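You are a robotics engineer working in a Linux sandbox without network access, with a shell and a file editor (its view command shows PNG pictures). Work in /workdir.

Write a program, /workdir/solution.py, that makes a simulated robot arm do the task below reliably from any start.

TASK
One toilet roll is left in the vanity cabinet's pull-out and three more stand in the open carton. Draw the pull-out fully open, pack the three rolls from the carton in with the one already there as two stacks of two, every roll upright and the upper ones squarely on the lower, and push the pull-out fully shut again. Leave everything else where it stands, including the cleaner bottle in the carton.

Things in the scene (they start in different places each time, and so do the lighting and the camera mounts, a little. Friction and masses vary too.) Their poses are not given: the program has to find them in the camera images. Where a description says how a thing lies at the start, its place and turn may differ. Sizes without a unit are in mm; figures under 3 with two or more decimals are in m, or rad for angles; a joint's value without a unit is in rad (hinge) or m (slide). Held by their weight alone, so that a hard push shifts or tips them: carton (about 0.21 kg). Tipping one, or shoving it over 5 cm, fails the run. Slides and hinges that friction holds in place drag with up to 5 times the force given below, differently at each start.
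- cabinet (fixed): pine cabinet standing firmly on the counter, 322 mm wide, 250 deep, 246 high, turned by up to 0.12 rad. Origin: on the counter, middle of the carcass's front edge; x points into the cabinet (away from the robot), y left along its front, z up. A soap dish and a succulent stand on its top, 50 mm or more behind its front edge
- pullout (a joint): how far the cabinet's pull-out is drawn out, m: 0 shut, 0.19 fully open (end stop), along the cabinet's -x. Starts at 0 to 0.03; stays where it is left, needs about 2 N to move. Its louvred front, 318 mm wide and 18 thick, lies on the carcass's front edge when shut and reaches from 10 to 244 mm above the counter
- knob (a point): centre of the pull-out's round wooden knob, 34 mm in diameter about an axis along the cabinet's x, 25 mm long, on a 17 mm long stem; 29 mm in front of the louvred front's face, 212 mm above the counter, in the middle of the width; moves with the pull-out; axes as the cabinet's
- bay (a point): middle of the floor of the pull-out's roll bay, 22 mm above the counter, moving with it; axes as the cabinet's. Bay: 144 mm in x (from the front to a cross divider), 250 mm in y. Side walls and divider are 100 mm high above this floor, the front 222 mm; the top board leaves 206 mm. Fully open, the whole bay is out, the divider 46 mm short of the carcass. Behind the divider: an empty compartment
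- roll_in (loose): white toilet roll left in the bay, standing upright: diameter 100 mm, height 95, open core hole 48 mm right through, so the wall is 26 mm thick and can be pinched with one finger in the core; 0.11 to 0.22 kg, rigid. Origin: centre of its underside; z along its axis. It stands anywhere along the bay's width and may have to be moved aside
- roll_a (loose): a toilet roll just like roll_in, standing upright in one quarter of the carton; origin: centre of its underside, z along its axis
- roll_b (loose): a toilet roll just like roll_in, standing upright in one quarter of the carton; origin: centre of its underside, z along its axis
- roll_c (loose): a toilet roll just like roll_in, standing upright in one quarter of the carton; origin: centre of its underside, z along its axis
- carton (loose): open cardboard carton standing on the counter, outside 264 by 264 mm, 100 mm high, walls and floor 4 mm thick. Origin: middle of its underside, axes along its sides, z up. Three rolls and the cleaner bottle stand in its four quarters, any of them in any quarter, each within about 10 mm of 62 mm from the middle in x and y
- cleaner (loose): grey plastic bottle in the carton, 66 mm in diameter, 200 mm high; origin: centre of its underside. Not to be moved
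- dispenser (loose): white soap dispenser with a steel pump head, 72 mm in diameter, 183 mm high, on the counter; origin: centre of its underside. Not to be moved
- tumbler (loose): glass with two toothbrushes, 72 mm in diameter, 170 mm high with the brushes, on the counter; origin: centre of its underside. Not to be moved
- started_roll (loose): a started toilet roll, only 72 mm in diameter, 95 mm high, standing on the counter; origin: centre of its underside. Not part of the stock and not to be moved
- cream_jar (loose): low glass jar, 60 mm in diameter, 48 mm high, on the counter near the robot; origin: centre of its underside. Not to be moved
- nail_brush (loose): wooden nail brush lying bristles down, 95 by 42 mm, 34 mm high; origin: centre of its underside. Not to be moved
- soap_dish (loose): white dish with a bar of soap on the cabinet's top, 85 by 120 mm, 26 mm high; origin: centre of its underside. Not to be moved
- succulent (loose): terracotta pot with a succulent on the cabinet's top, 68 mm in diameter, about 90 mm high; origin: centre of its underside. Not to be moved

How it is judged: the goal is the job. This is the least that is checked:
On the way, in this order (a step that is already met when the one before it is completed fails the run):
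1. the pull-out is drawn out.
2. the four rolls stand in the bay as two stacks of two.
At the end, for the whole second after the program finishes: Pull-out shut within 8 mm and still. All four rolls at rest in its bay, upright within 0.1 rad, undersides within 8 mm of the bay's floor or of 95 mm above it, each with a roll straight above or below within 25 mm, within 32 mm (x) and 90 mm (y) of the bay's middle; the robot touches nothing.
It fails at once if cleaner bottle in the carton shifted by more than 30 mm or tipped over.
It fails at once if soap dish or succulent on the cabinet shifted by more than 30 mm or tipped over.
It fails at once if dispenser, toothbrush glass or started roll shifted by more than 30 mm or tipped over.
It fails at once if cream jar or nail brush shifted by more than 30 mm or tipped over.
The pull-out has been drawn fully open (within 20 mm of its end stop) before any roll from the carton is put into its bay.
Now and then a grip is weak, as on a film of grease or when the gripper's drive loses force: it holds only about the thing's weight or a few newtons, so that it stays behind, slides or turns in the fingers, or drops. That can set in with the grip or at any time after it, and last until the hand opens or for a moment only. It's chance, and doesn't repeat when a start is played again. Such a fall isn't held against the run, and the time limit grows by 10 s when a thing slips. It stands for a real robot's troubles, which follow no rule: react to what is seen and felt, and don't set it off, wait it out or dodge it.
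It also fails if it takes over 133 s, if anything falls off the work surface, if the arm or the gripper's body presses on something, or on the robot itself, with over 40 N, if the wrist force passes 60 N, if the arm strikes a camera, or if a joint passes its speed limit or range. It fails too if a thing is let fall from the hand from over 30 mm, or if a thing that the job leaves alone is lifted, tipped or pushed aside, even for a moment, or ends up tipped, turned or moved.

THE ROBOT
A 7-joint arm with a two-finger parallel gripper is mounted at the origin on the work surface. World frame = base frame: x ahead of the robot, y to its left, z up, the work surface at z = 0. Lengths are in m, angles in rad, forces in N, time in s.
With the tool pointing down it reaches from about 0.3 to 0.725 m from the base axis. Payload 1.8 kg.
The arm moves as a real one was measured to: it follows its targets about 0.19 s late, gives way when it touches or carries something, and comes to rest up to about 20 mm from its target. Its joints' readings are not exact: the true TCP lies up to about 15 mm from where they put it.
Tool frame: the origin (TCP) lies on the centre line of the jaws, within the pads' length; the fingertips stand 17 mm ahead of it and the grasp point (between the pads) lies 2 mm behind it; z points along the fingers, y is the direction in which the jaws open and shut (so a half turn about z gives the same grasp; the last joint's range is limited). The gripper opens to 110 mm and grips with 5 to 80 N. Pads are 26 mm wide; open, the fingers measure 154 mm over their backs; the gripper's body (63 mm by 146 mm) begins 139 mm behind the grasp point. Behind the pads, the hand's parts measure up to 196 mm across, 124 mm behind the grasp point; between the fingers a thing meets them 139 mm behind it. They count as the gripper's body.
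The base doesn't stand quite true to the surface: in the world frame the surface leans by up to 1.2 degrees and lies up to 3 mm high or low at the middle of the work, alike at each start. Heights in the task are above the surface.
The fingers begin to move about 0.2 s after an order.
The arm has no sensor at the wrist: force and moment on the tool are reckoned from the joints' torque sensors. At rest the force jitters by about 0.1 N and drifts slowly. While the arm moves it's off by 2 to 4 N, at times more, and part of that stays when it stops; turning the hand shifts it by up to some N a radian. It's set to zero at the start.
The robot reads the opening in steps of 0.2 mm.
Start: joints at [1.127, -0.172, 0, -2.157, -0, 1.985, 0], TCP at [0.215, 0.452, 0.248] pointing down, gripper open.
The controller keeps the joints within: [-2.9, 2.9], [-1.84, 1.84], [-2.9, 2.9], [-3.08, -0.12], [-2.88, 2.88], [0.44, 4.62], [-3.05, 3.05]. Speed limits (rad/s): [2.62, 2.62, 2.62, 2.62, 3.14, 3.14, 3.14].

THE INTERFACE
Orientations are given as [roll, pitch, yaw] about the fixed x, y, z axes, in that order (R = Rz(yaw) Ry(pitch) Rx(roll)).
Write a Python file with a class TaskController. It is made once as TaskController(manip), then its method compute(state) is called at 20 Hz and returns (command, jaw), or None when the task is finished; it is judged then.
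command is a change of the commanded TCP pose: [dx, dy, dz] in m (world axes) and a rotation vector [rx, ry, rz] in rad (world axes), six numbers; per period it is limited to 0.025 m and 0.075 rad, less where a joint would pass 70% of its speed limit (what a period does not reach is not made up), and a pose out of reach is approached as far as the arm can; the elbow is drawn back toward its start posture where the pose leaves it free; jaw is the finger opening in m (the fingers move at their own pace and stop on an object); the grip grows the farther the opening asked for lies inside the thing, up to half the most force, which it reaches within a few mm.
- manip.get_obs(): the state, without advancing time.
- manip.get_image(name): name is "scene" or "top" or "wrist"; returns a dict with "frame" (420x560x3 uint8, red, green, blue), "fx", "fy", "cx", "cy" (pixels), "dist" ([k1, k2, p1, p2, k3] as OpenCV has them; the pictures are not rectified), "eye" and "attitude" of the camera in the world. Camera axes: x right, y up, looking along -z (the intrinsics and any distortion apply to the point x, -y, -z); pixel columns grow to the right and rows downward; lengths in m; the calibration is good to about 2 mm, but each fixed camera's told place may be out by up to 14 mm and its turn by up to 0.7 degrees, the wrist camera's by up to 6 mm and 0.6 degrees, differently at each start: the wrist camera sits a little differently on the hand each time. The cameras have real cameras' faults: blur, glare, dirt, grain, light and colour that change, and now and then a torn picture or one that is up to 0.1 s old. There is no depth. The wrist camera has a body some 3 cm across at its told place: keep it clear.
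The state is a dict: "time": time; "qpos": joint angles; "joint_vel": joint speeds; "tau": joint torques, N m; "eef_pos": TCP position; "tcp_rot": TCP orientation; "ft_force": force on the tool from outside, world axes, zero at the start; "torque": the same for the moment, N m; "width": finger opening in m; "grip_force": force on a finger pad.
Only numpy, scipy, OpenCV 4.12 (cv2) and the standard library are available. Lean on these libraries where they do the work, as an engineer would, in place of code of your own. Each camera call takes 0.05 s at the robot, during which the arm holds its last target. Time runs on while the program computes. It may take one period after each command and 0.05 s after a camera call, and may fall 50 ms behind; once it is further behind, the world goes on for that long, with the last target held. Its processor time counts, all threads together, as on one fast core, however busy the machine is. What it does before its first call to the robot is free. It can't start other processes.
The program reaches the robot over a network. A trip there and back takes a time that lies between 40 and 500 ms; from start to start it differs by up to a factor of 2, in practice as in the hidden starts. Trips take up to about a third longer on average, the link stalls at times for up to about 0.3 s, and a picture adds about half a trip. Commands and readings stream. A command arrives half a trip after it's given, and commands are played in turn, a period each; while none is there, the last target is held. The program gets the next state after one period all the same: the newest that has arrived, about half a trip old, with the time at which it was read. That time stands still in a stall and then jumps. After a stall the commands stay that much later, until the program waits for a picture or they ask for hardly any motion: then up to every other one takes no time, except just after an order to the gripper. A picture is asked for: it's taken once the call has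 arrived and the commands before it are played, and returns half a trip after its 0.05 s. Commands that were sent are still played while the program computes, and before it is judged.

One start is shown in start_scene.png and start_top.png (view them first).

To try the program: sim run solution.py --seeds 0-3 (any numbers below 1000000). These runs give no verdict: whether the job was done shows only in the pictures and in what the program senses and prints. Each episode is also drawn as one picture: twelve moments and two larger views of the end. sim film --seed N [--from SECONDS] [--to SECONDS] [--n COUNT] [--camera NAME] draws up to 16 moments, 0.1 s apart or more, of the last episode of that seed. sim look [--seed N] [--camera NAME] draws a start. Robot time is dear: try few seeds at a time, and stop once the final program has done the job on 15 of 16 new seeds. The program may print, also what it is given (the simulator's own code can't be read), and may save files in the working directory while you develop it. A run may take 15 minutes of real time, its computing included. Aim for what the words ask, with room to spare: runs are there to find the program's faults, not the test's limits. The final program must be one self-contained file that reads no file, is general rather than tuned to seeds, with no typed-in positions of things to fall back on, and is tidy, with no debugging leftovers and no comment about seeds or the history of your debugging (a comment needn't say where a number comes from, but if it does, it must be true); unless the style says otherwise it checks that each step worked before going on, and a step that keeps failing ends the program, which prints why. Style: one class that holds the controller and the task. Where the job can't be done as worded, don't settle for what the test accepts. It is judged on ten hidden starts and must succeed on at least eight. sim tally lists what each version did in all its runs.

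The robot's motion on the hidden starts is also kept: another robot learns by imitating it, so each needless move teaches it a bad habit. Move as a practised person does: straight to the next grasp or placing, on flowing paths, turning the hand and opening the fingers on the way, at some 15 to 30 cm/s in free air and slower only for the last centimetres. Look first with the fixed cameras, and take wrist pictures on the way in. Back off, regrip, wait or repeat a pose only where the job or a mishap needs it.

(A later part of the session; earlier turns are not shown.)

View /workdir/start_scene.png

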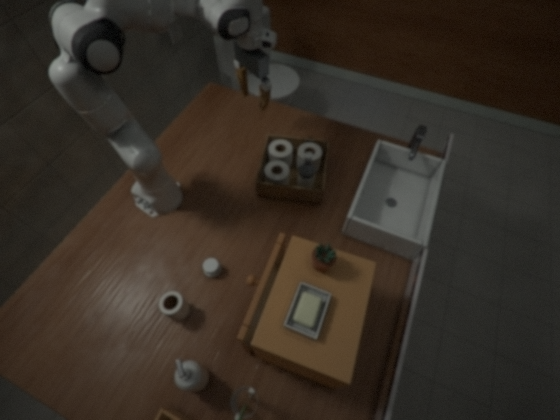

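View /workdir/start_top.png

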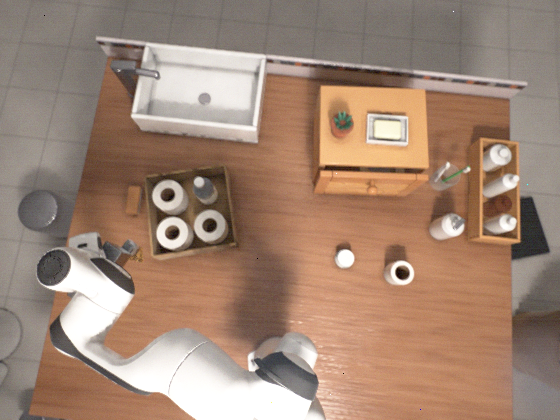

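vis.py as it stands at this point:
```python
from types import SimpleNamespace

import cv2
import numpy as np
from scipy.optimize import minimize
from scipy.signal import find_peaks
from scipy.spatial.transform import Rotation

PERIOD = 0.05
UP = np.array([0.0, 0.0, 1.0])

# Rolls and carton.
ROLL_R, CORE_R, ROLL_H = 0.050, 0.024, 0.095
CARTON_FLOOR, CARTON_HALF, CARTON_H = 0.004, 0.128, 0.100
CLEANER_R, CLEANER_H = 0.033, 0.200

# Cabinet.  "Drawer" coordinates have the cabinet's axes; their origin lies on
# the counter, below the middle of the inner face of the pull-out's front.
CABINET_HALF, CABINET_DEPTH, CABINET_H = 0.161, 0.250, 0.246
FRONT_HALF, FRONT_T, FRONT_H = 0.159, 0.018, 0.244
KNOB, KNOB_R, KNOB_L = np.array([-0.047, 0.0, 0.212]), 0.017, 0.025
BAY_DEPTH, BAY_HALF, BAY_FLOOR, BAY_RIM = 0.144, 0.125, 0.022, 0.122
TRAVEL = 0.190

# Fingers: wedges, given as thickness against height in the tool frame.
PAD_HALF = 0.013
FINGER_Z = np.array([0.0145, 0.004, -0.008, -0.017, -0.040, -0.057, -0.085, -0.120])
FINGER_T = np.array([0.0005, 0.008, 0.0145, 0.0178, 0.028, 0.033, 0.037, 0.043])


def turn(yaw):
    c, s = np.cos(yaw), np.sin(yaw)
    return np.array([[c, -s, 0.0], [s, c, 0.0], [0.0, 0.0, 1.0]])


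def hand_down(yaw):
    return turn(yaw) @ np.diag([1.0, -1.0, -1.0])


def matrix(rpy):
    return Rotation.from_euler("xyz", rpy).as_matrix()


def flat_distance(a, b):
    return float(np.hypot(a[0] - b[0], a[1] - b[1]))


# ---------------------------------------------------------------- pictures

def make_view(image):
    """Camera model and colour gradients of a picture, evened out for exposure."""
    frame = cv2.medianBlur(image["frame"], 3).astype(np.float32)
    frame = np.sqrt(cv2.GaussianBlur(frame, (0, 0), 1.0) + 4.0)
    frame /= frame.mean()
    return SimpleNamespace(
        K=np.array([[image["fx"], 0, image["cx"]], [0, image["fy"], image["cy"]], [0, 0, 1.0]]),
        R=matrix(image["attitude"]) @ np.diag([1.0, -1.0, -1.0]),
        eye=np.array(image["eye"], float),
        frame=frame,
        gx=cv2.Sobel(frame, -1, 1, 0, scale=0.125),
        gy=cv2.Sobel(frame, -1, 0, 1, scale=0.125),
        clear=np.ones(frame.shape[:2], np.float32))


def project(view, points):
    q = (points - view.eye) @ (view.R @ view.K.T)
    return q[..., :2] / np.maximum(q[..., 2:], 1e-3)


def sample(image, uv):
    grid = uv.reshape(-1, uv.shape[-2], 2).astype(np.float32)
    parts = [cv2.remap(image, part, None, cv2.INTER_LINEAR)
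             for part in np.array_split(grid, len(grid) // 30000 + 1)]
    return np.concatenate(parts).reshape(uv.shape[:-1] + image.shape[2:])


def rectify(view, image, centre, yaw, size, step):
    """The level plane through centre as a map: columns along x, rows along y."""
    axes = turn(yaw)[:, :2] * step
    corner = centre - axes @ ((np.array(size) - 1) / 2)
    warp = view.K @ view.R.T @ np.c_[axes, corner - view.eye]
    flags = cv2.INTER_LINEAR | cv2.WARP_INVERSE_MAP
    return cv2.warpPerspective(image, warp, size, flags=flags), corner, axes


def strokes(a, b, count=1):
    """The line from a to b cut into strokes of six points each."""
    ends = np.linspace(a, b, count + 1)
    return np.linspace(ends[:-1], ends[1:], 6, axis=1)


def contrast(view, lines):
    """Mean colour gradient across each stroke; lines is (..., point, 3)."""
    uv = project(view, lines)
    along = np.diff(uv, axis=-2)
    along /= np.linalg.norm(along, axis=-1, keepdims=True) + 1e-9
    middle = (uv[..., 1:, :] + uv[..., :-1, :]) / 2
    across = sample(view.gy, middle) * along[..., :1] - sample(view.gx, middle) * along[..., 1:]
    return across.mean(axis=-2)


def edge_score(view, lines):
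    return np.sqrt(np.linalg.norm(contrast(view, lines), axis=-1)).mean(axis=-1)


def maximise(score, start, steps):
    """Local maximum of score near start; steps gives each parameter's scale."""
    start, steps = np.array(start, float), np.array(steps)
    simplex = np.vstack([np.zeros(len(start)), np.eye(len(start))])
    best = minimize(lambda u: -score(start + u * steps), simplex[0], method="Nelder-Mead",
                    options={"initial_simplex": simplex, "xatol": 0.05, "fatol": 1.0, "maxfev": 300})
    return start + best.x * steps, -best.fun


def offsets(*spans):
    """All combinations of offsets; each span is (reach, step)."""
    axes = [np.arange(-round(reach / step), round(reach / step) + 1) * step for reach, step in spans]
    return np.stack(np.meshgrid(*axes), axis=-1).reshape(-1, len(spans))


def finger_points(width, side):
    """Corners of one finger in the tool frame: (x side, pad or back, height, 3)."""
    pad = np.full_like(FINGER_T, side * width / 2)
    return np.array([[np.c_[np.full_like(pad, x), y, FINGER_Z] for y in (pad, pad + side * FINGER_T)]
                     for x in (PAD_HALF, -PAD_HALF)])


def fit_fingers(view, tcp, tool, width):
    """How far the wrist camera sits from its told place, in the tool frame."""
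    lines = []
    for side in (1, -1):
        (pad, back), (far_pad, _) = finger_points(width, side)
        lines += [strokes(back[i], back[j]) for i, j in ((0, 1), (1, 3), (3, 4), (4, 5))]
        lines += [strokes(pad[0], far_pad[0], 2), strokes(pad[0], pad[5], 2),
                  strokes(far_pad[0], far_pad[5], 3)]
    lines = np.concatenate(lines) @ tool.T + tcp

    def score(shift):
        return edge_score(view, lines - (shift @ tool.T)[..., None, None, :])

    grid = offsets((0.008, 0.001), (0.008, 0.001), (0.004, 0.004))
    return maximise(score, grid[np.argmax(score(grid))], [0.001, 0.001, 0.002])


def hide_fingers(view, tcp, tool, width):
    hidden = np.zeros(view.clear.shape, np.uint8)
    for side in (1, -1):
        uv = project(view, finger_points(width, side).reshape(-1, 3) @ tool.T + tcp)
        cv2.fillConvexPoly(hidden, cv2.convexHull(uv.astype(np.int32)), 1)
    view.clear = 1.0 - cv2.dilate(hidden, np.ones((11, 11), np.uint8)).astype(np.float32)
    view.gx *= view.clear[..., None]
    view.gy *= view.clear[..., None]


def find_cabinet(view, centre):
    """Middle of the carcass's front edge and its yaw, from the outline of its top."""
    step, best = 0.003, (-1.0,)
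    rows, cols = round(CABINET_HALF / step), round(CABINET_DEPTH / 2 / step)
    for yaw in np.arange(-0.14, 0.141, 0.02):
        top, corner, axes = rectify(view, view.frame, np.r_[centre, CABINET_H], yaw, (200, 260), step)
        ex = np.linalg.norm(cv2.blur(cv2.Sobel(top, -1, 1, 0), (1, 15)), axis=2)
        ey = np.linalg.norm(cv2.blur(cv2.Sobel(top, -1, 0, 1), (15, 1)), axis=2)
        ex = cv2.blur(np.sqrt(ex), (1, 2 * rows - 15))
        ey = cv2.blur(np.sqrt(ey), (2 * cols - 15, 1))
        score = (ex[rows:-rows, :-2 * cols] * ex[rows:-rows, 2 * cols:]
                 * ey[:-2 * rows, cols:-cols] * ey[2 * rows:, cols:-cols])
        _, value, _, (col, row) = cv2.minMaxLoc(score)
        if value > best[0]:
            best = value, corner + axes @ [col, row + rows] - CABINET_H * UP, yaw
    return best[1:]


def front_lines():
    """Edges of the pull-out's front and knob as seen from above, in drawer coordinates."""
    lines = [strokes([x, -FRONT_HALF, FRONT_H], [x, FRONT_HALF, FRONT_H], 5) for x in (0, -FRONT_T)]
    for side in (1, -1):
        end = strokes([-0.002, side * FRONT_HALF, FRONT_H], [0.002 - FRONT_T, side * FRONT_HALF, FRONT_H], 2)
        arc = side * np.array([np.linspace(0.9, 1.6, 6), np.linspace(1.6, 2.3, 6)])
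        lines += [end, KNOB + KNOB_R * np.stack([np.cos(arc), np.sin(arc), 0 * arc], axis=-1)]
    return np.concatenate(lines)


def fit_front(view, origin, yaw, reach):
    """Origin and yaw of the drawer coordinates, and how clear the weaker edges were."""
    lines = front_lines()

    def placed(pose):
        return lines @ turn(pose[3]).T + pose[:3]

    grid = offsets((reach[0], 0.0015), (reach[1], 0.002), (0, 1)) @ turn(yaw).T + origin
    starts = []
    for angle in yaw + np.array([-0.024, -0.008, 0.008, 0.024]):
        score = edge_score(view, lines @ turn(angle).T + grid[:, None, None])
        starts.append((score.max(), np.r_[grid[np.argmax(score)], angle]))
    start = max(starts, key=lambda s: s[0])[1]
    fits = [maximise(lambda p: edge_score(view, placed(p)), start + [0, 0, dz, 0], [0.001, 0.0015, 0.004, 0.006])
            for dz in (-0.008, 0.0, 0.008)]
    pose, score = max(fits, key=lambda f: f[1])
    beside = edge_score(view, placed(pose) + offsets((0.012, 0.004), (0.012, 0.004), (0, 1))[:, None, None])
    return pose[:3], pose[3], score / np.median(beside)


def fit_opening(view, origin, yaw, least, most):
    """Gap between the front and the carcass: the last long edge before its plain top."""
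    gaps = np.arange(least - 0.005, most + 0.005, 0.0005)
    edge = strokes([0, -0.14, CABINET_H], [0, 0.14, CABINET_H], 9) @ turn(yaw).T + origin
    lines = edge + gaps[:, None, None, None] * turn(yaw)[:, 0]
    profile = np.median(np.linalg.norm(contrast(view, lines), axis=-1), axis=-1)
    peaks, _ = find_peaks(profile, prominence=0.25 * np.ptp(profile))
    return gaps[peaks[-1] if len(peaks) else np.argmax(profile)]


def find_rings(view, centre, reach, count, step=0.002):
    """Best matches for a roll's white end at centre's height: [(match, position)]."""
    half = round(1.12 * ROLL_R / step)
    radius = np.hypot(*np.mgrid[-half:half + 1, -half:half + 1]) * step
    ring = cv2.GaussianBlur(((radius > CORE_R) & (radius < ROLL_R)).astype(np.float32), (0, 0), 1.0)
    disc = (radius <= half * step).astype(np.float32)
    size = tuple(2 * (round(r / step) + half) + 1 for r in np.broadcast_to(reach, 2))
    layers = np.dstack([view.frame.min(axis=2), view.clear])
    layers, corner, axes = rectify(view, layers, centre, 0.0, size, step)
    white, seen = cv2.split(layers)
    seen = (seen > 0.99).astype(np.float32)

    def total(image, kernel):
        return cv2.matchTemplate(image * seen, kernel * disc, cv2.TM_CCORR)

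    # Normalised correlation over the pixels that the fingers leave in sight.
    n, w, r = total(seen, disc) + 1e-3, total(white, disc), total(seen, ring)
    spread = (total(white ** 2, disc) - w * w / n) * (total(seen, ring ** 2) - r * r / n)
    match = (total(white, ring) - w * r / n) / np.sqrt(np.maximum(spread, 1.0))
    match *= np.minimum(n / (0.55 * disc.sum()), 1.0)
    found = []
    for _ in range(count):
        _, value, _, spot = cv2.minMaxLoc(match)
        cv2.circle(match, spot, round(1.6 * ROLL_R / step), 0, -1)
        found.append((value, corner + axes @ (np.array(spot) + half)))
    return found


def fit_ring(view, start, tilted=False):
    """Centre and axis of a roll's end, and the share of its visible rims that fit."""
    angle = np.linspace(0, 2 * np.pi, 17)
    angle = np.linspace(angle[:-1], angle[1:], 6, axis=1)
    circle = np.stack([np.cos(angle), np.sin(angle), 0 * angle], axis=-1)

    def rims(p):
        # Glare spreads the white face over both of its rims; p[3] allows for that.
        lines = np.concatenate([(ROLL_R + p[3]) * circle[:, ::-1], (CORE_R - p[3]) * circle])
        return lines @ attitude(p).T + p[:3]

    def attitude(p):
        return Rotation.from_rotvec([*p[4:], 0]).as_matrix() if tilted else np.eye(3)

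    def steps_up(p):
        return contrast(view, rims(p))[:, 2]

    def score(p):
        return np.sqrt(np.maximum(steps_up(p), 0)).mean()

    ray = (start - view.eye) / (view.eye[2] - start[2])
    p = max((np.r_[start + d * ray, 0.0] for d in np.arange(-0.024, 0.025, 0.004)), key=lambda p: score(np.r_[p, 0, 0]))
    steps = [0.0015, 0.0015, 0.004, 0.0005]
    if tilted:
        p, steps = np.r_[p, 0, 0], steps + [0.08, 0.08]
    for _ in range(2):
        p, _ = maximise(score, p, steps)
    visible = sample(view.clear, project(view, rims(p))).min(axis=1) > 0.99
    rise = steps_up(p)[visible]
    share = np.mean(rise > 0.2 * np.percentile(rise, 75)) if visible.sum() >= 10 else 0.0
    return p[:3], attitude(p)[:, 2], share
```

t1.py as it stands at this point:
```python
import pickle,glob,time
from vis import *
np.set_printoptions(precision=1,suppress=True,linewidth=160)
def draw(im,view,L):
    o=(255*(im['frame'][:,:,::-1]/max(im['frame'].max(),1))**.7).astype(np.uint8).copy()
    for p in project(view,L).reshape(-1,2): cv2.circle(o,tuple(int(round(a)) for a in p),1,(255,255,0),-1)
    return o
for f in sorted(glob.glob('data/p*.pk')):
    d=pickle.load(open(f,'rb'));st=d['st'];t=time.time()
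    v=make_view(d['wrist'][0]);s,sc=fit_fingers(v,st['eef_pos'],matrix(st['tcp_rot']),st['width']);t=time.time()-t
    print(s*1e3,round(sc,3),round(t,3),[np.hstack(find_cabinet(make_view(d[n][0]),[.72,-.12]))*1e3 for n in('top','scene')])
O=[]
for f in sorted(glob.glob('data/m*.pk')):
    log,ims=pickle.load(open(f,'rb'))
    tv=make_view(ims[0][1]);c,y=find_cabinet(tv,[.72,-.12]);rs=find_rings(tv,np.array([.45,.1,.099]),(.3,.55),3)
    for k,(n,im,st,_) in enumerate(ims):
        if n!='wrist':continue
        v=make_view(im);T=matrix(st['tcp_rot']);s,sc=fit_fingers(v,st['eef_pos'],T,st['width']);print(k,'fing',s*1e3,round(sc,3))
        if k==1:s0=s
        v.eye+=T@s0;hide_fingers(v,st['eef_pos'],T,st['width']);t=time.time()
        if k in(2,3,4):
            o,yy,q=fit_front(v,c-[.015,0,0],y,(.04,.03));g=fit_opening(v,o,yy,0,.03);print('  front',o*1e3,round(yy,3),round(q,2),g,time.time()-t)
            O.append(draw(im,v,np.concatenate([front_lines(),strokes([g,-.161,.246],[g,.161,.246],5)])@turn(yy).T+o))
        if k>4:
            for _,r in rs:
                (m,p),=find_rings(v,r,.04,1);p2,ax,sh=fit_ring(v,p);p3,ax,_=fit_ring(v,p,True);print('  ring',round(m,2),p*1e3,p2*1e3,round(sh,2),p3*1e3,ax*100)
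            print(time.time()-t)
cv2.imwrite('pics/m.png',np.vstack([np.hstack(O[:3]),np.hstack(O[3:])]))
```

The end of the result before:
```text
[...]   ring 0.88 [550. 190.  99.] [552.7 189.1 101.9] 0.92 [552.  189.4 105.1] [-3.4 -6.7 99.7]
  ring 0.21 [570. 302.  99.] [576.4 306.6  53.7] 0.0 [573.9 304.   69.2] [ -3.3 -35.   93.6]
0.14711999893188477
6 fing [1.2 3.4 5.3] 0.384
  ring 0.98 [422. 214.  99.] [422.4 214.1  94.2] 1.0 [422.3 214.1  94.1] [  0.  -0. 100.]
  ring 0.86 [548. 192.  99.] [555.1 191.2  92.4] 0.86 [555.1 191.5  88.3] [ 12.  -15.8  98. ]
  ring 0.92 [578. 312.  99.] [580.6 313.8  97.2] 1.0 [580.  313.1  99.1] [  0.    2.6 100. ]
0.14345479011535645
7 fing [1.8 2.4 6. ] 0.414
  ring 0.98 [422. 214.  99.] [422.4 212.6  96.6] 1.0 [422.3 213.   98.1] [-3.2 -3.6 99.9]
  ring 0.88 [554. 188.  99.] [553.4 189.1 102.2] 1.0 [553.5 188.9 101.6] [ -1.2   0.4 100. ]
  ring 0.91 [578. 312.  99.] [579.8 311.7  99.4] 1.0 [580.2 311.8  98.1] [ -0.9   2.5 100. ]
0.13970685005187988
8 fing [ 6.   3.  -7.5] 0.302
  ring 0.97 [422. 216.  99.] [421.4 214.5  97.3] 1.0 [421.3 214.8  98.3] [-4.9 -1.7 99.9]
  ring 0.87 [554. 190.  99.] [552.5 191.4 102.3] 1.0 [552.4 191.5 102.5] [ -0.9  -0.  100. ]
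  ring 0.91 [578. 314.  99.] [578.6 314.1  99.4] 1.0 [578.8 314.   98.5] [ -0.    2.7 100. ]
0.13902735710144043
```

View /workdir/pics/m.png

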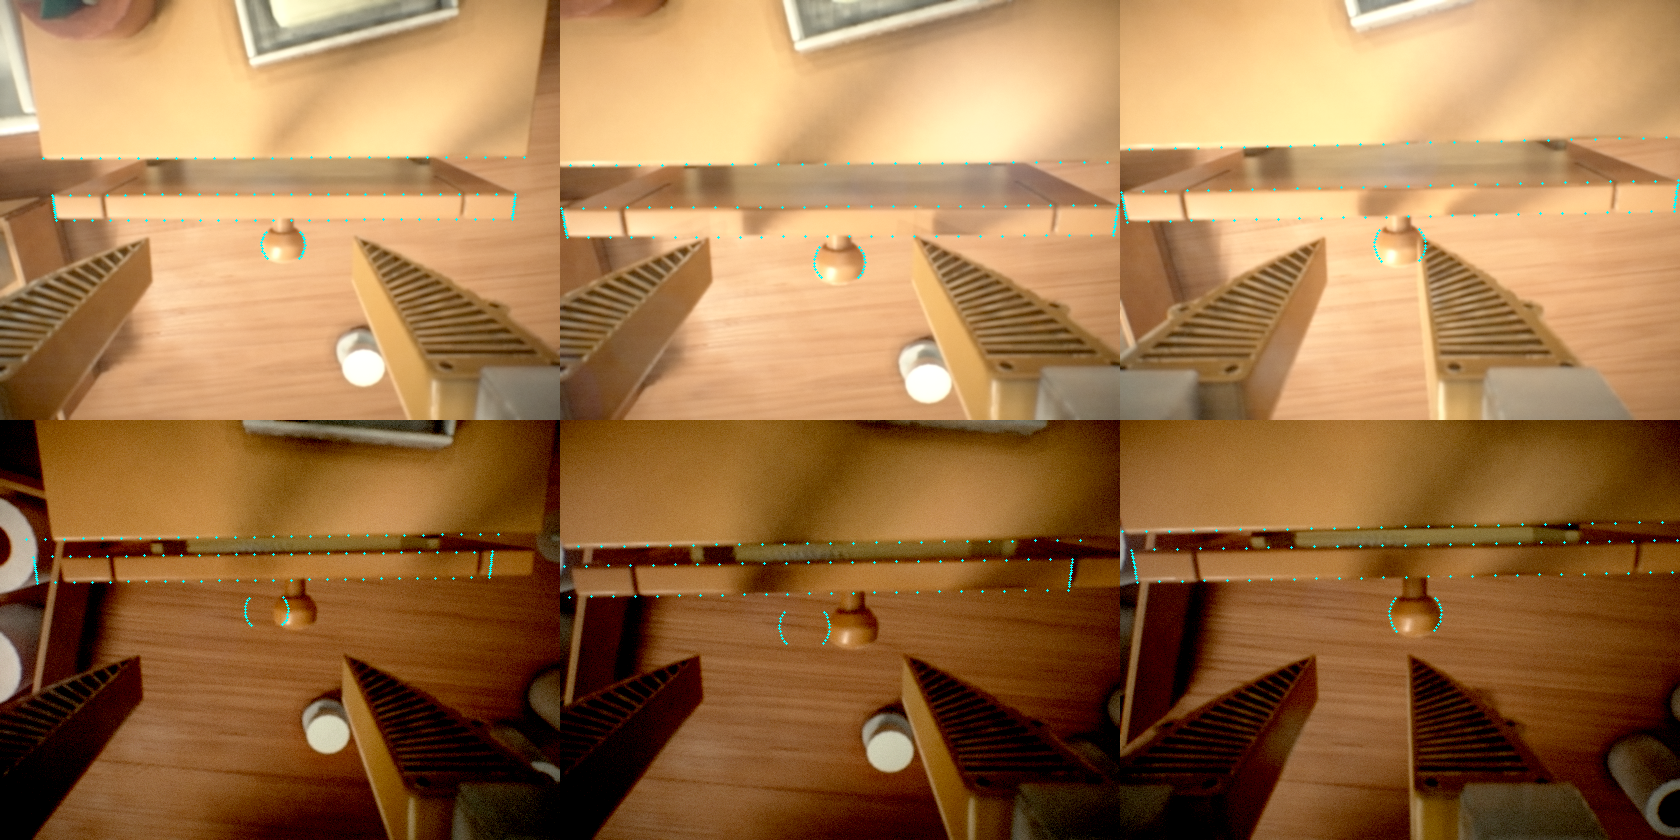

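```bash
cd /workdir; python3 - <<'E'
s=open('vis.py').read()
a=s.index('def front_lines');b=s.index('def fit_opening')
s=s[:a]+'''def front_lines():
    """Edges of the pull-out's front and knob from above: ten long ones, then the rest."""
    lines = [strokes([x, -FRONT_HALF, FRONT_H], [x, FRONT_HALF, FRONT_H], 5) for x in (0, -FRONT_T)]
    for side in (1, -1):
        for y, count in ((FRONT_HALF, 2), (STILE_JOINT + 0.0012, 1), (STILE_JOINT - 0.0012, 1)):
            lines.append(strokes([-0.002, side * y, FRONT_H], [0.002 - FRONT_T, side * y, FRONT_H], count))
        arc = side * np.array([np.linspace(0.9, 1.6, 6), np.linspace(1.6, 2.3, 6)])
        lines.append(KNOB + KNOB_R * np.stack([np.cos(arc), np.sin(arc), 0 * arc], axis=-1))
    return np.concatenate(lines)


def fit_front(view, origin, yaw, reach):
    """Origin and yaw of the drawer coordinates, and the share of edges that fit."""
    lines = front_lines()

    def placed(pose):
        return lines @ turn(pose[3]).T + pose[:3]

    # The long edges give yaw and depth; the short ones then give side and height.
    angles = yaw + np.arange(-0.04, 0.041, 0.005)
    row = origin + offsets((reach, 0.001), (0, 1), (0, 1)) @ turn(yaw).T
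    table = np.array([edge_score(view, lines[:10] @ turn(a).T + row[:, None, None]) for a in angles])
    profile = np.r_[0, table.max(axis=0), 0]
    peaks = sorted(find_peaks(profile)[0], key=lambda i: -profile[i])[:4]
    fits = []
    for i in np.array(peaks) - 1:
        angle = angles[np.argmax(table[:, i])]
        ray = view.eye - row[i] - FRONT_H * UP
        grid = row[i] + offsets((reach, 0.001), (0.015, 0.003)) @ np.array([turn(angle)[:, 1], ray / ray[2]])
        best = grid[np.argmax(edge_score(view, lines[10:] @ turn(angle).T + grid[:, None, None]))]
        fits.append(maximise(lambda p: edge_score(view, placed(p)), np.r_[best, angle],
                             [0.001, 0.001, 0.002, 0.004]))
    pose, _ = max(fits, key=lambda fit: fit[1])
    visible = sample(view.clear, project(view, placed(pose))).mean(axis=1) > 0.7
    strength = np.linalg.norm(contrast(view, placed(pose)), axis=-1)
    return pose[:3], pose[3], np.sum(strength > FAINT_EDGE) / max(visible.sum(), 16)


'''+s[b:]
s=s.replace('''    return np.sqrt(np.linalg.norm(contrast(view, lines), axis=-1)).mean(axis=-1)''','''    strength = np.linalg.norm(contrast(view, lines), axis=-1)
    return (strength / (strength + 2 * FAINT_EDGE)).mean(axis=-1)''')
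s=s.replace("TRAVEL = 0.190\n","STILE_JOINT = 0.124\nTRAVEL = 0.190\n").replace("\n\n\ndef turn","\n\nFAINT_EDGE = 0.012\n\n\ndef turn",1)
s=s.replace("p = max((np.r_[start + d * ray, 0.0] for d in np.arange(-0.024, 0.025, 0.004)), key=lambda p: score(np.r_[p, 0, 0]))","p = max((np.r_[start + d * ray, 0.0] for d in np.arange(-0.024, 0.025, 0.004)),\n            key=lambda p: score(np.r_[p, 0, 0]))")
open('vis.py','w').write(s)
E
sed -i 's/y,(.04,.03))/y,.045)/' t1.py; python3 t1.py | grep -v ring | grep -v '^0'
```

```text
[ 4.4 -2.3  2.5] 0.622 0.032 [array([ 681.3,  -77.6,    0. , -120. ]), array([ 669.7,  -73.1,    0. , -120. ])]
[2.3 2.5 3.2] 0.841 0.022 [array([567.6, -88.6,   0. , 100. ]), array([ 587.7, -113.3,    0. ,  120. ])]
[-3.  -1.6 -4.1] 0.697 0.024 [array([ 630. , -143.1,    0. ,  -60. ]), array([ 633.3, -148.1,    0. ,  -40. ])]
[ 1.1 -2.3  3.8] 0.762 0.022 [array([671.2, -84.5,   0. , -20. ]), array([680.4, -75.7,   0. , -20. ])]
[1.5 0.6 1.1] 0.678 0.022 [array([607.3, -69.7,   0. , -60. ]), array([596.9, -60.5,   0. , -80. ])]
[-0.7 -1.2 -3.1] 0.779 0.022 [array([ 625.5, -115. ,    0. , -100. ]), array([ 628.2, -118.3,    0. , -100. ])]
[ 0.2 -3.5  1.9] 0.678 0.022 [array([ 668. , -130.6,    0. ,   60. ]), array([ 650.3, -133.1,    0. ,   80. ])]
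[1.  0.2 4.1] 0.698 0.021 [array([ 575.3, -187.3,    0. ,   60. ]), array([ 591.1, -183. ,    0. ,   80. ])]
[ 3.6  2.8 -2. ] 0.805 0.022 [array([ 635.3, -227.6,    0. , -100. ]), array([ 646.7, -227. ,    0. ,  -80. ])]
[ 5.6 -2.6 -3. ] 0.761 0.023 [array([ 524.4, -200.7,    0. , -120. ]), array([ 532.3, -210.7,    0. , -120. ])]
[ 0.6 -4.1  1.8] 0.644 0.023 [array([647.3, -54. ,   0. , -60. ]), array([625.6, -64.7,   0. , -60. ])]
[-0.6  0.1 -0.4] 0.828 0.022 [array([ 605.5, -178.5,    0. ,  -80. ]), array([ 613.2, -194.2,    0. ,  -80. ])]
1 fing [ 4.3 -2.3  2.5] 0.624
2 fing [ 4.7 -2.3  2.5] 0.706
  front [651.4 -84.3   2. ] -0.12 1.0 0.024999999999999974 0.06634330749511719
3 fing [ 4.1 -1.9  0.2] 0.711
  front [652.3 -83.3   2.7] -0.115 0.86 0.024999999999999974 0.06544184684753418
4 fing [ 5.5 -2.  -3.8] 0.694
  front [652.8 -83.3   2.8] -0.115 1.0 0.024499999999999973 0.06903505325317383
5 fing [ 1.5 -3.7 13.2] 0.743
6 fing [ 1.3 -4.5 12.6] 0.723
7 fing [ 4.3 -2.3  4.6] 0.672
8 fing [ 6.   1.  -3.4] 0.56
1 fing [2.3 2.6 3.1] 0.841
2 fing [ 2.3  4.1 -0.6] 0.831
  front [ 576.6 -121.3   -0.1] 0.115 1.0 0.009499999999999988 0.06922411918640137
3 fing [ 3.2  3.8 -0.6] 0.833
  front [ 575.9 -119.7    0.6] 0.106 1.0 0.010499999999999985 0.0687403678894043
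4 fing [2.1 2.6 5. ] 0.86
  front [ 576.  -119.     0.4] 0.124 1.0 0.010499999999999985 0.06599974632263184
5 fing [2.  2.5 7.2] 0.854
6 fing [1.6 3.7 1.6] 0.827
7 fing [1.5 2.3 7.7] 0.863
8 fing [ 3.9  2.  -2.8] 0.656
```

```bash
cd /workdir; python3 - <<'E'
s=open('vis.py').read()
s=s.replace('''    pose, _ = max(fits, key=lambda fit: fit[1])
''','''    pose, _ = max(fits, key=lambda fit: fit[1])
    pose, _ = maximise(lambda p: edge_score(view, placed(p), 20 * FAINT_EDGE), pose, [0.001, 0.001, 0.002, 0.006])
''')
s=s.replace('''def edge_score(view, lines):
''','''def edge_score(view, lines, knee=2 * FAINT_EDGE):
    """Mean strength of the strokes, levelling off above knee so that no single one rules."""
''').replace("(strength + 2 * FAINT_EDGE)","(strength + knee)")
c=s.index("FAINT_EDGE = 0.012\n")
s=s.replace("\nFAINT_EDGE = 0.012\n","")
s=s.replace("# Rolls and carton.","FAINT_EDGE = 0.012\n\n# Rolls and carton.")
open('vis.py','w').write(s)
E
cat > ctl.py <<'E'


# ---------------------------------------------------------------- free space

def solid(centre, top, radius=0.0, half=(0.0, 0.0), yaw=0.0):
    """An upright prism whose footprint is a rectangle widened by radius."""
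    return np.array([centre[0], centre[1], top, radius, half[0], half[1], yaw])


def gaps(points, solids):
    """Sideways distance of each point from each solid: (..., solid)."""
    x, y, _, radius, hx, hy, yaw = np.transpose(solids)
    dx, dy = points[..., :1] - x, points[..., 1:2] - y
    u = np.abs(dx * np.cos(yaw) + dy * np.sin(yaw)) - hx
    v = np.abs(dy * np.cos(yaw) - dx * np.sin(yaw)) - hy
    return np.hypot(np.maximum(u, 0), np.maximum(v, 0)) + np.minimum(np.maximum(u, v), 0) - radius


def hand_points(width):
    fingers = [finger_points(width, side) for side in (1, -1)]
    fingers += [f.mean(axis=0) for f in fingers]
    body = [[x, y, -0.141] for x in (-0.032, 0.032) for y in np.linspace(-0.073, 0.073, 7)]
    return np.vstack([f.reshape(-1, 3) for f in fingers] + [body])


def room(points, solids):
    """Least distance of a set of points (..., point, 3) from the solids."""
    beside, above = gaps(points, solids), points[..., 2:] - np.array(solids)[:, 2]
    distance = np.where(above > 0, np.hypot(np.maximum(beside, 0), above), beside)
    return distance.min(axis=(-1, -2))


def pinch_point(top, yaw, side):
    """TCP that pinches the roll's wall, the finger on tool side `side` outside it."""
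    return top + side * PINCH_R * hand_down(yaw)[:, 1] - PINCH_DEPTH * UP


def pinch_costs(top, side, width, solids):
    """Hand yaws for pinching a roll at top, and what the lack of room at each costs."""
    yaws = np.arctan2(top[1], top[0]) + np.arange(-2.4, 2.41, 0.06)
    hand = hand_points(width)
    points = np.array([hand @ hand_down(y).T + pinch_point(top, y, side) for y in yaws])
    return yaws, (np.maximum(0.020 - room(points, solids), 0) / 0.006) ** 2


PINCH_R, PINCH_DEPTH = 0.035, 0.015
PINCH_OPEN, PINCH_LOOSE, PINCH_EMPTY = 0.048, 0.041, 0.016
KNOB_OPEN, FULL_OPEN = 0.056, 0.110
FAST, MEDIUM, SLOW, TURN_RATE = 0.28, 0.16, 0.06, 1.2
OVER_ALL = 0.290
LOWER_TOP, UPPER_TOP = BAY_FLOOR + ROLL_H, BAY_FLOOR + 2 * ROLL_H


class TaskController:
    """The task is one generator that yields a motion command per period."""

    def __init__(self, manip):
        self.manip = manip
        self.state = manip.get_obs()
        self.aim = np.array(self.state["eef_pos"], float)
        self.yaw = float(self.state["tcp_rot"][2])
        self.jaw = FULL_OPEN
        self.camera_shift = None
        self.carcass = self.drawer = self.cabinet_yaw = None
        self.carton = self.carton_yaw = self.cleaner = None
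        self.stock, self.packed = [], []
        self.script = self.job()

    def compute(self, state):
        self.state = state
        try:
            return next(self.script), self.jaw
        except StopIteration:
            return None
        except RuntimeError as why:
            print("Stopped:", why)
            return None

    def note(self, *what):
        pass

    # ------------------------------------------------------------ motion

    @property
    def tcp(self):
        return np.array(self.state["eef_pos"], float)

    @property
    def tool(self):
        return matrix(self.state["tcp_rot"])

    def hold(self, seconds):
        for _ in range(round(seconds / PERIOD)):
            yield np.zeros(6)

    def move(self, *legs, steer=False, stop=None):
        """One flowing path through legs of (point, speed[, yaw[, jaw]]); False if stop() cut it short.

        With steer, the arm's drift across the path is taken out on the way.
        """
        knots, times, jaws = [np.r_[self.aim, self.yaw]], [0.0], []
        for point, speed, *rest in legs:
            knot = np.r_[point, rest[0] if rest else knots[-1][3]]
            step = knot - knots[-1]
            jaws += [(times[-1], jaw) for jaw in rest[1:]]
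            times.append(times[-1] + max(np.linalg.norm(step[:3]) / speed, abs(step[3]) / TURN_RATE, 1e-3))
            knots.append(knot)
        window = np.hanning(11)[1:-1]
        clock = np.arange(-len(window), times[-1] / PERIOD + len(window)) * PERIOD
        path = np.array([np.convolve(np.interp(clock, times, k), window / window.sum(), "valid")
                         for k in np.transpose(knots)]).T[1:]
        trim, trail = np.zeros(3), []
        for i, pose in enumerate(path):
            if stop and stop():
                return False
            while jaws and jaws[0][0] <= (i - len(window) / 2) * PERIOD:
                self.jaw = jaws.pop(0)[1]
            step = pose[:3] - self.aim
            if np.linalg.norm(step) > 2e-4:
                trail = trail[-24:] + [(pose[:3], step / np.linalg.norm(step), trim.copy())]
            nudge = self.drift_nudge(trail, trim) if steer and trail else np.zeros(3)
            trim += nudge
            command = np.r_[step + nudge, 0.0, 0.0, pose[3] - self.yaw]
            self.aim, self.yaw = pose[:3], pose[3]
            yield command
        return True

    def drift_nudge(self, trail, trim):
        """Readings come late, so they are compared with the nearest point passed, as trimmed then."""
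        point, heading, trim_then = min(trail, key=lambda t: np.linalg.norm(t[0] - self.tcp))
        wanted = trim_then + point - self.tcp - trim
        wanted -= heading * (wanted @ heading)
        return np.clip(0.25 * wanted, -0.001, 0.001)

    def settle(self, stop=None):
        """Wait until the readings show the arm at rest after the last command."""
        start, past = self.state["time"], []
        while self.state["time"] < start + 2.0:
            past = [(t, p) for t, p in past if t > self.state["time"] - 0.16] + [(self.state["time"], self.tcp)]
            waited = self.state["time"] > start + self.trip + 0.1
            if waited and self.state["time"] - past[0][0] > 0.09 and np.linalg.norm(self.tcp - past[0][1]) < 0.0007:
                break
            yield np.zeros(6)

    def work_jaw(self, opening):
        """Order the opening and wait until the fingers have moved and stopped."""
        self.jaw = opening
        start, before = self.state["time"], self.state["width"]
        last = (start, before)
        while self.state["time"] < start + 2.0:
            now, width = self.state["time"], self.state["width"]
            if abs(width - last[1]) > 0.0005:
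                last = (now, width)
            elif abs(width - before) > 0.002 and now > last[0] + 0.09:
                break
            yield np.zeros(6)
        return self.state["width"]

    def pushed(self, limit):
        """A test that is true once the force has changed by more than limit."""
        rest = np.array(self.state["ft_force"])
        return lambda: np.linalg.norm(self.state["ft_force"] - rest) > limit

    # ------------------------------------------------------------ seeing

    def picture(self, camera):
        asked = self.state["time"]
        image = self.manip.get_image(camera)
        self.state = self.manip.get_obs()
        self.trip = float(np.clip((self.state["time"] - asked) / 1.3, 0.05, 0.6))
        return make_view(image)

    def look(self, pause=0.2):
        """A wrist picture at rest.  Motion goes on from where the arm really is."""
        yield from self.hold(pause)
        view = self.picture("wrist")
        self.aim = self.tcp
        hand = self.tcp, self.tool, self.state["width"]
        if self.camera_shift is None:
            self.camera_shift, _ = fit_fingers(view, *hand)
            self.note("shift", self.camera_shift, _)
        view.eye += self.tool @ self.camera_shift
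        hide_fingers(view, *hand)
        return view

    def see_roll(self, view, near, reach):
        """Top of the upright roll within reach of near, or None."""
        (match, spot), = find_rings(view, near, reach, 1)
        top, _, share = fit_ring(view, spot)
        self.note("ring", match, share, top, top - near)
        return top if match > 0.6 and share > 0.7 and abs(top[2] - near[2]) < 0.022 else None

    def survey(self):
        """Find the cabinet and the carton with the fixed cameras."""
        ahead = np.array([0.45, 0.1, CARTON_FLOOR + ROLL_H])
        for _ in range(3):
            views = [self.picture(camera) for camera in ("top", "scene")]
            (a, yaw_a), (b, yaw_b) = [find_cabinet(view, (0.72, -0.12)) for view in views]
            first, second = [np.array([p for _, p in find_rings(view, ahead, (0.3, 0.55), 3, 0.003)])
                             for view in views]
            second = second[[np.argmin(np.linalg.norm(second - p, axis=1)) for p in first]]
            if flat_distance(a, b) < 0.06 and np.abs(first - second).max() < 0.06:
                self.carcass, self.cabinet_yaw = (a + b) / 2, (yaw_a + yaw_b) / 2
                self.stock = list((first + second) / 2)
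                self.infer_carton()
                return
        raise RuntimeError("the fixed cameras don't agree on the cabinet and the three rolls")

    def infer_carton(self):
        """The rolls mark three quarters of the carton; the cleaner stands in the fourth."""
        rolls = np.array(self.stock) @ [1, 1j, 0]
        rolls = np.roll(rolls, 1 - np.argmin(np.abs(rolls - rolls.mean())))
        quarters = np.array([-1j, 1, 1j]) * 0.062 * np.sqrt(2)
        if ((rolls[2] - rolls[1]) / (rolls[0] - rolls[1])).imag > 0:
            quarters = quarters.conj()
        spin = np.vdot(quarters - quarters.mean(), rolls - rolls.mean())
        spin /= abs(spin)
        middle = rolls.mean() - spin * quarters.mean()
        cleaner = middle - spin * quarters[1]
        self.carton, self.carton_yaw = np.array([middle.real, middle.imag, 0]), np.angle(spin) + np.pi / 4
        self.cleaner = np.array([cleaner.real, cleaner.imag, 0])

    def in_world(self, point):
        return self.drawer + turn(self.cabinet_yaw) @ point

    def in_drawer(self, point):
        return (point - self.drawer) @ turn(self.cabinet_yaw)

    def solids(self, without=None):
        """What the hand and a carried roll must keep clear of."""
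        def box(x0, x1, y0, y1, top):
            centre = self.in_world([(x0 + x1) / 2, (y0 + y1) / 2, top])
            return solid(centre, centre[2], half=((x1 - x0) / 2, (y1 - y0) / 2), yaw=self.cabinet_yaw)

        things = [box(-FRONT_T, 0, -FRONT_HALF, FRONT_HALF, FRONT_H),
                  box(TRAVEL, TRAVEL + CABINET_DEPTH, -CABINET_HALF, CABINET_HALF, CABINET_H),
                  box(BAY_DEPTH, BAY_DEPTH + 0.01, -BAY_HALF, BAY_HALF, BAY_RIM),
                  box(0, TRAVEL, BAY_HALF, BAY_HALF + 0.015, BAY_RIM),
                  box(0, TRAVEL, -BAY_HALF - 0.015, -BAY_HALF, BAY_RIM),
                  solid(self.cleaner, CLEANER_H, CLEANER_R + 0.010)]
        for yaw in self.carton_yaw + np.arange(4) * np.pi / 2:
            wall = self.carton + (CARTON_HALF + 0.002) * turn(yaw)[:, 0]
            things.append(solid(wall, CARTON_H, 0.008, (0.0, CARTON_HALF), yaw))
        return things + [solid(top, top[2], ROLL_R) for top in self.stock + self.packed if top is not without]

    # ------------------------------------------------------------ the pull-out

    def see_front(self, view, reach):
        origin, yaw, share = fit_front(view, self.drawer, self.cabinet_yaw, reach)
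        self.note("front", origin, origin - self.drawer, yaw, share)
        if share < 0.7:
            return False
        self.drawer, self.cabinet_yaw = origin, yaw
        return True

    def opening(self):
        return self.in_drawer(self.carcass)[0]

    def open_drawer(self):
        self.drawer = self.carcass - 0.015 * turn(self.cabinet_yaw)[:, 0]
        above = self.in_world([KNOB[0], 0.010, 0.335])
        yield from self.move((above + 0.025 * UP, FAST, self.cabinet_yaw), (above, MEDIUM))
        view = yield from self.look()
        if not self.see_front(view, 0.045):
            raise RuntimeError("front not seen")
        gap = fit_opening(view, self.drawer, self.cabinet_yaw, 0.0, 0.03)
        self.note("gap", gap)
        self.carcass = self.in_world([gap, 0, 0])
        knob = self.in_world(KNOB)
        yield from self.move((knob + 0.05 * UP, MEDIUM, self.cabinet_yaw, KNOB_OPEN), (knob + 0.015 * UP, MEDIUM / 1.5), (knob, SLOW),
                             steer=True, stop=self.pushed(15))
        width = yield from self.work_jaw(0.0)
        self.note("knob", width, self.tcp - knob)
        out = -turn(self.cabinet_yaw)[:, 0]
        start = self.tcp
        self.aim = start
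        stroke = TRAVEL - gap + 0.010
        yield from self.move((start + (stroke - 0.025) * out, MEDIUM), (start + stroke * out, SLOW), stop=self.pushed(30))
        yield from self.settle()
        self.note("pulled", (self.tcp - start) @ out + gap, self.state["ft_force"], self.state["width"])
        self.drawer = self.drawer + ((self.tcp - start) @ out) * out
        yield from self.work_jaw(KNOB_OPEN)
        self.aim = self.tcp
        above = self.in_world([BAY_DEPTH / 2 - 0.01, 0.010, 0.335])
        yield from self.move((np.r_[self.aim[:2], OVER_ALL], FAST), (above, FAST))
        view = yield from self.look()
        self.see_front(view, 0.02)
        self.note("opening", self.opening(), fit_opening(view, self.drawer, self.cabinet_yaw, 0.16, 0.195))
        top = self.see_roll(view, self.in_world([BAY_DEPTH / 2, 0, LOWER_TOP]), (0.04, 0.09))
        if top is None:
            raise RuntimeError("no roll in the bay")
        self.note("roll_in", self.in_drawer(top))
        self.packed = [top]

    def shut_drawer(self):
        face = KNOB - [KNOB_L / 2 + PAD_HALF, 0, 0.004]
        before = self.in_world(face - [0.018, 0, 0])
        stroke = self.opening() + 0.012
        yield from self.move((np.r_[self.aim[:2], OVER_ALL], FAST),
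                             (np.r_[before[:2], OVER_ALL], FAST, self.cabinet_yaw, 0.0), (before, MEDIUM),
                             (self.in_world(face + [0.01, 0, 0]), SLOW),
                             (self.in_world(face + [stroke - 0.03, 0, 0]), MEDIUM * 0.8),
                             (self.in_world(face + [stroke, 0, 0]), SLOW), steer=True, stop=self.pushed(30))
        yield from self.settle()
        self.note("pushed", self.in_drawer(self.tcp) - face, self.opening(), self.state["ft_force"])
        self.drawer = self.carcass
        yield from self.move((self.in_world(face - [0.015, 0, 0]), MEDIUM),
                             (self.in_world([KNOB[0] - 0.02, 0.010, 0.335]), FAST, self.yaw, FULL_OPEN))
        view = yield from self.look()
        self.see_front(view, 0.03)
        self.note("shut", fit_opening(view, self.drawer, self.cabinet_yaw, 0.0, 0.03))

    # ------------------------------------------------------------ the rolls

    def next_step(self):
        """Rolls that could be moved next, and where the top of the one moved is to go."""
        lower = [p for p in self.packed if self.in_drawer(p)[2] < LOWER_TOP + ROLL_H / 2]
        if len(lower) == 1:
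            x, y, z = self.in_drawer(lower[0])
            if abs(y) < 0.044:
                return lower, self.in_world([BAY_DEPTH / 2, np.copysign(0.061, y), z])
            free = (BAY_HALF + ROLL_R - abs(y)) / 2
            return self.stock, self.in_world([BAY_DEPTH / 2, -np.copysign(free, y), z])
        for base in sorted(lower, key=lambda p: self.in_drawer(p)[1]):
            if sum(flat_distance(base, p) < ROLL_R for p in self.packed) == 1:
                x, y, z = self.in_drawer(base)
                return self.stock, self.in_world([max(x, ROLL_R + 0.008), y, z + ROLL_H])
        return None

    def plan(self, rolls, goal):
        """The roll, finger side and hand yaws with the most room and the least turning."""
        plans = []
        for roll in rolls:
            solids = self.solids(without=roll)
            for side in (1, -1):
                take, take_cost = pinch_costs(roll, side, PINCH_OPEN, solids)
                put, put_cost = pinch_costs(goal, side, PINCH_LOOSE, solids)
                carry = 0.5 if flat_distance(roll, goal) > 0.15 else 3.0
                cost = ((take_cost + 0.5 * (take - self.yaw) ** 2)[:, None] + carry * (take[:, None] - put) ** 2
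                        + put_cost + 0.2 * (put - self.cabinet_yaw) ** 2)
                i, j = np.unravel_index(np.argmin(cost), cost.shape)
                plans.append((cost[i, j], roll, side, take[i], put[j], take_cost[i], put_cost[j]))
        best = min(plans, key=lambda p: p[0])
        self.note("plan", *best)
        return best[1:5]

    def take(self, roll, side, yaw):
        """Pinch the roll's wall from above; roll is updated to where it is seen."""
        above = pinch_point(roll, yaw, side) + 0.10 * UP
        height = max(self.aim[2], OVER_ALL)
        legs = [(np.r_[self.aim[:2], OVER_ALL], FAST)] if self.aim[2] < OVER_ALL else []
        yield from self.move(*legs, (np.r_[above[:2], OVER_ALL], FAST, yaw, PINCH_OPEN), (above, FAST * 0.8))
        view = yield from self.look()
        top = self.see_roll(view, roll, 0.04)
        if top is None:
            raise RuntimeError("roll not seen")
        if any(roll is r for r in self.stock) and not self.carton_seen:
            self.carton_seen = True
            shift = top - roll
            for p in self.stock + [self.carton, self.cleaner]:
                p += shift
        roll[:] = top
        grasp = pinch_point(roll, yaw, side)
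        yield from self.move((grasp + 0.055 * UP, MEDIUM), (grasp, SLOW * 1.3), steer=True, stop=self.pushed(15))
        width = yield from self.work_jaw(0.0)
        self.note("took", width, (self.tcp - grasp) @ hand_down(yaw), self.state["ft_force"], self.state["grip_force"])
        self.aim = self.tcp
        return width > PINCH_EMPTY

    def route(self, start, end):
        """Corners of the shortest clear way for a carried roll's top from start to end."""
        solids = np.array(self.solids())
        gate = self.in_world([0.088, np.copysign(FRONT_HALF + 0.07, self.in_drawer(start)[1]), 0])
        routes = []
        for corners in ([start, end], [start, gate, end]):
            points = np.vstack([np.linspace(a, b, 25) for a, b in zip(corners, corners[1:])])
            gap = gaps(points, solids) - ROLL_R
            blocking = gap.min(axis=0) < np.minimum(0.028, np.minimum(gap[0], gap[-1]) - 0.003)
            height = max(np.max(solids[blocking, 2], initial=0) + 0.030 + ROLL_H, end[2], start[2] + 0.14)
            way = [np.r_[p[:2], height] for p in corners]
            routes.append((np.linalg.norm(np.diff([start, *way, end], axis=0), axis=1).sum(), way))
        return min(routes, key=lambda r: r[0])[1]

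    def dropped(self):
        return self.state["width"] < PINCH_EMPTY

    def put(self, start, goal, side, yaw):
        def hand(top, yaw):
            return pinch_point(top, yaw, side)

        if flat_distance(start, goal) < 0.1:
            hover = goal + 0.010 * UP
            legs = [(self.aim + 0.014 * UP, SLOW), (hand(hover, yaw), SLOW * 1.5, yaw)]
        else:
            rim = max([self.in_world([0, 0, BAY_RIM])[2]] + [p[2] for p in self.packed])
            x, y, _ = self.in_drawer(goal)
            hover = np.r_[self.in_world([max(x, 0.082), y, 0])[:2], rim + 0.030 + ROLL_H]
            way = self.route(start, hover)
            self.note("way", *way)
            legs = [(np.r_[self.aim[:2], hand(way[0], yaw)[2]], FAST * 0.75)]
            legs += [(hand(p, yaw), FAST, yaw) for p in way[1:]] + [(hand(hover, yaw), MEDIUM)]
        if not (yield from self.move(*legs, stop=self.dropped)):
            return False
        view = yield from self.look()
        if self.dropped():
            return False
        expected = self.tcp + self.tool @ [0, -side * PINCH_R, -PINCH_DEPTH]
        (match, spot), = find_rings(view, expected, 0.02, 1)
        top, axis, share = fit_ring(view, spot, tilted=True)
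        top0, _, _ = fit_ring(view, spot)
        self.note("held", match, share, (top - expected) @ self.tool, (top0 - expected) @ self.tool, axis, self.state["width"], self.state["grip_force"])
        target = self.tcp + goal - top0 - 0.002 * UP
        legs = [(target + 0.015 * UP, MEDIUM * 0.7)] if self.aim[2] > target[2] + 0.04 else []
        if self.aim[2] > target[2] + 0.07:
            legs.insert(0, (np.r_[target[:2], self.aim[2] - 0.02], SLOW * 1.5))
        yield from self.move(*legs, (target, SLOW * 0.8), steer=True, stop=self.pushed(15))
        yield from self.settle()
        self.note("down", self.tcp - target, self.state["ft_force"])
        self.jaw = PINCH_LOOSE
        view = yield from self.look(0.4)
        top = self.see_roll(view, goal, 0.03)
        if top is None:
            raise RuntimeError("placed roll not seen")
        self.note("placed", self.in_drawer(top), self.state["width"])
        self.packed.append(top)
        return True

    def job(self):
        self.carton_seen = False
        self.survey()
        yield from self.open_drawer()
        while (step := self.next_step()) is not None:
            rolls, goal = step
            roll, side, take_yaw, put_yaw = self.plan(rolls, goal)
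            if not (yield from self.take(roll, side, take_yaw)):
                raise RuntimeError("missed")
            self.stock = [p for p in self.stock if p is not roll]
            self.packed = [p for p in self.packed if p is not roll]
            if not (yield from self.put(roll, goal, side, put_yaw)):
                yield from self.hold(1.5)
                for c in ("wrist", "top", "scene"):
                    self.picture(c)
                raise RuntimeError("dropped")
        yield from self.shut_drawer()
E
cat > dbg.py <<'E'


import pickle as _pk, time as _tm, os as _os
np.set_printoptions(precision=4, suppress=True, linewidth=170)
_Base = TaskController
class _Spy:
    def __init__(s, m): s.m = m; s.ims = []
    def get_obs(s): return s.m.get_obs()
    def get_image(s, n):
        im = s.m.get_image(n); s.ims.append((n, im, s.m.get_obs())); return im
class TaskController(_Base):
    def __init__(s, m):
        s.log = []; s.notes = []
        _Base.__init__(s, _Spy(m))
    def note(s, *a):
        t = ' '.join(f'{x:.4f}' if isinstance(x, float) else str(x) for x in a)
        s.notes.append((s.state['time'], t)); print(f"{s.state['time']:.1f}", t)
    def save(s):
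        k = int(s.manip.ims[0][1]['eye'][0] * 1e6)
        _pk.dump((s.log, s.manip.ims, s.notes, s.camera_shift), open(f'/workdir/data/r{_tm.time():.0f}_{k}.pk', 'wb')); print('saved', k)
    def compute(s, st):
        try: r = _Base.compute(s, st)
        except Exception:
            s.save(); raise
        if r is None: s.save()
        else: s.log.append((st, s.aim.copy(), s.yaw, r[0], r[1]))
        return r
E
cat vis.py ctl.py dbg.py > dev.py; sim run dev.py --seeds 0-1
```

```text
seed 0: ran (75.11 s, 0.87 s of it while the program computed)
  peaks (forces smoothed over 0.04 s; joint_speed as a share of its limit): {'wrist_N': 9.25, 'joint_speed': 0.39}
  printed:
    5.1 shift [ 0.0067 -0.0041 -0.0015] 0.7121
    5.1 front [ 0.6541 -0.0826  0.0065] [-0.0065 -0.009   0.0065] -0.1206 0.9545
    5.1 gap 0.0250
    7.5 knob 0.0287 [-0.0016  0.0011  0.0039]
    10.0 pulled 0.1820 [ 9.9475 -8.4781 -2.849 ] 0.0287
    13.1 front [ 0.4988 -0.0651  0.004 ] [ 0.0005 -0.0014 -0.0026] -0.1240 0.9375
    13.1 opening 0.1813 0.1810
    13.1 ring 0.9115 1.0000 [ 0.5871 -0.061   0.1177] [ 0.0169  0.0131 -0.0033]
    13.1 roll_in [0.0871 0.015  0.1137]
    13.1 plan 0.0017 [ 0.5871 -0.061   0.1177] 1 -0.1035 -0.0834 0.0000 0.0000
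    15.2 ring 0.9279 1.0000 [ 0.5864 -0.0567  0.1198] [-0.0008  0.0043  0.0021]
    17.4 took 0.0256 [-0.001  -0.0003 -0.0044] [ 3.4459 -5.8293 -0.8682] 41.6948
    19.5 held 0.7709 0.9231 [ 0.0015 -0.0037  0.0005] [ 0.001  -0.0041  0.0018] [-0.0231  0.0149  0.9996] 0.0256 41.7418
    20.9 down [0.0064 0.0027 0.0062] [ 7.2086 -3.6821  1.2689]
    22.0 ring 0.7799 0.9412 [ 0.585  -0.0102  0.1214] [0.0072 0.0033 0.0037]
    22.0 placed [0.0787 0.0652 0.1174] 0.0409
    22.0 plan 1.4043 [0.432  0.3145 0.099 ] -1 -0.6907 -0.8242 0.0005 1.1125
    26.2 ring 0.9286 1.0000 [0.4419 0.3028 0.0982] [ 0.0099 -0.0117 -0.0008]
    28.8 took 0.0258 [-0.0009 -0.     -0.0037] [ 4.446  -6.7064  0.7519] 45.1100
    28.8 way [0.4419 0.3028 0.325 ] [0.6145 0.1512 0.325 ] [ 0.5734 -0.1298  0.325 ]
    33.7 held 0.9186 1.0000 [0.0005 0.0002 0.0019] [0.0008 0.0001 0.0006] [ 0.0289 -0.0137  0.9995] 0.0258 45.0806
    36.3 down [-0.0032  0.001   0.0048] [ 3.6212 -8.0105 -0.145 ]
    37.4 ring 0.8465 1.0000 [ 0.5611 -0.1266  0.123 ] [-0.0023  0.0019  0.0016]
    37.4 placed [ 0.0694 -0.0533  0.119 ] 0.0409
    37.4 plan 0.0585 [0.5769 0.4243 0.0982] 1 -0.7459 -0.5820 0.0000 0.0000
    41.7 ring 0.8752 1.0000 [0.5771 0.4262 0.1008] [0.0002 0.0019 0.0026]
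    44.2 took 0.0256 [ 0.0003  0.0016 -0.0053] [ 1.2116 -9.9758  2.6276] 40.7020
    44.2 way [0.5771 0.4262 0.325 ] [0.6145 0.1512 0.325 ] [ 0.5736 -0.1282  0.325 ]
    49.1 held 0.7328 0.9167 [ 0.0002 -0.0027  0.0015] [ 0.0006 -0.0025  0.0004] [ 0.0088 -0.0266  0.9996] 0.0256 40.5123
    51.0 down [0.0039 0.0005 0.0029] [ 3.6763 -7.3542 -1.0035]
    52.1 ring 0.8326 0.9375 [ 0.5653 -0.126   0.2186] [0.0041 0.0007 0.0006]
    52.1 placed [ 0.0735 -0.0522  0.2146] 0.0409
    52.1 plan 0.4353 [0.4479 0.4318 0.0982] -1 -1.2730 -0.9174 0.0075 0.0000
    56.4 ring 0.9222 1.0000 [0.4488 0.4314 0.0996] [ 0.0008 -0.0004  0.0014]
    58.7 took 0.0253 [ 0.0013  0.0005 -0.0047] [ 0.7199 -9.8647  2.0368] 44.8455
    58.7 way [0.4488 0.4314 0.3436] [0.6145 0.1512 0.3436] [ 0.5883 -0.0106  0.3436]
    62.9 held 0.8372 0.8571 [0.0061 0.0015 0.0009] [ 0.0065  0.0011 -0.0019] [ 0.0364 -0.0589  0.9976] 0.0253 44.8486
    65.4 down [-0.0054  0.0012  0.009 ] [ 1.4717 -8.7102  2.9646]
    66.5 ring 0.8426 0.8667 [ 0.5754 -0.0031  0.2182] [-0.0096  0.007   0.0018]
    66.5 placed [0.0683 0.071  0.2143] 0.0409
    71.5 pushed [0.1763 0.0011 0.0003] 0.1813 [-2.6955 -2.1295  3.1554]
    73.5 front [ 0.6754 -0.0855  0.0063] [-0.0035  0.0001 -0.0002] -0.1176 0.9545
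    73.5 shut 0.0040
    saved 220615
seed 1: ran (14.6 s, 0.33 s of it while the program computed)
  peaks (forces smoothed over 0.04 s; joint_speed as a share of its limit): {'wrist_N': 8.17, 'joint_speed': 0.3}
  printed:
    4.9 shift [ 0.0039  0.0033 -0.0032] 0.8507
    4.9 front [ 0.5768 -0.1204  0.0092] [ 0.014  -0.0179  0.0092] 0.1077 1.0000
    4.9 gap 0.0115
    7.4 knob 0.0287 [0.0001 0.0029 0.0023]
    10.0 pulled 0.1774 [ 0.7939  1.5346 -1.9801] 0.0287
    13.0 front [ 0.4198 -0.1301  0.0257] [0.008  0.0082 0.0165] 0.1019 0.8750
    13.0 opening 0.1686 0.1615
    13.0 ring 0.8798 1.0000 [ 0.4727 -0.0876  0.1176] [-0.0188  0.0351 -0.0251]
    Stopped: no roll in the bay
    saved 192220
seed 0 drawn, picture: /workdir/pics/film_16_0.png
seed 1 drawn, picture: /workdir/pics/film_16_1.png
2 run
```

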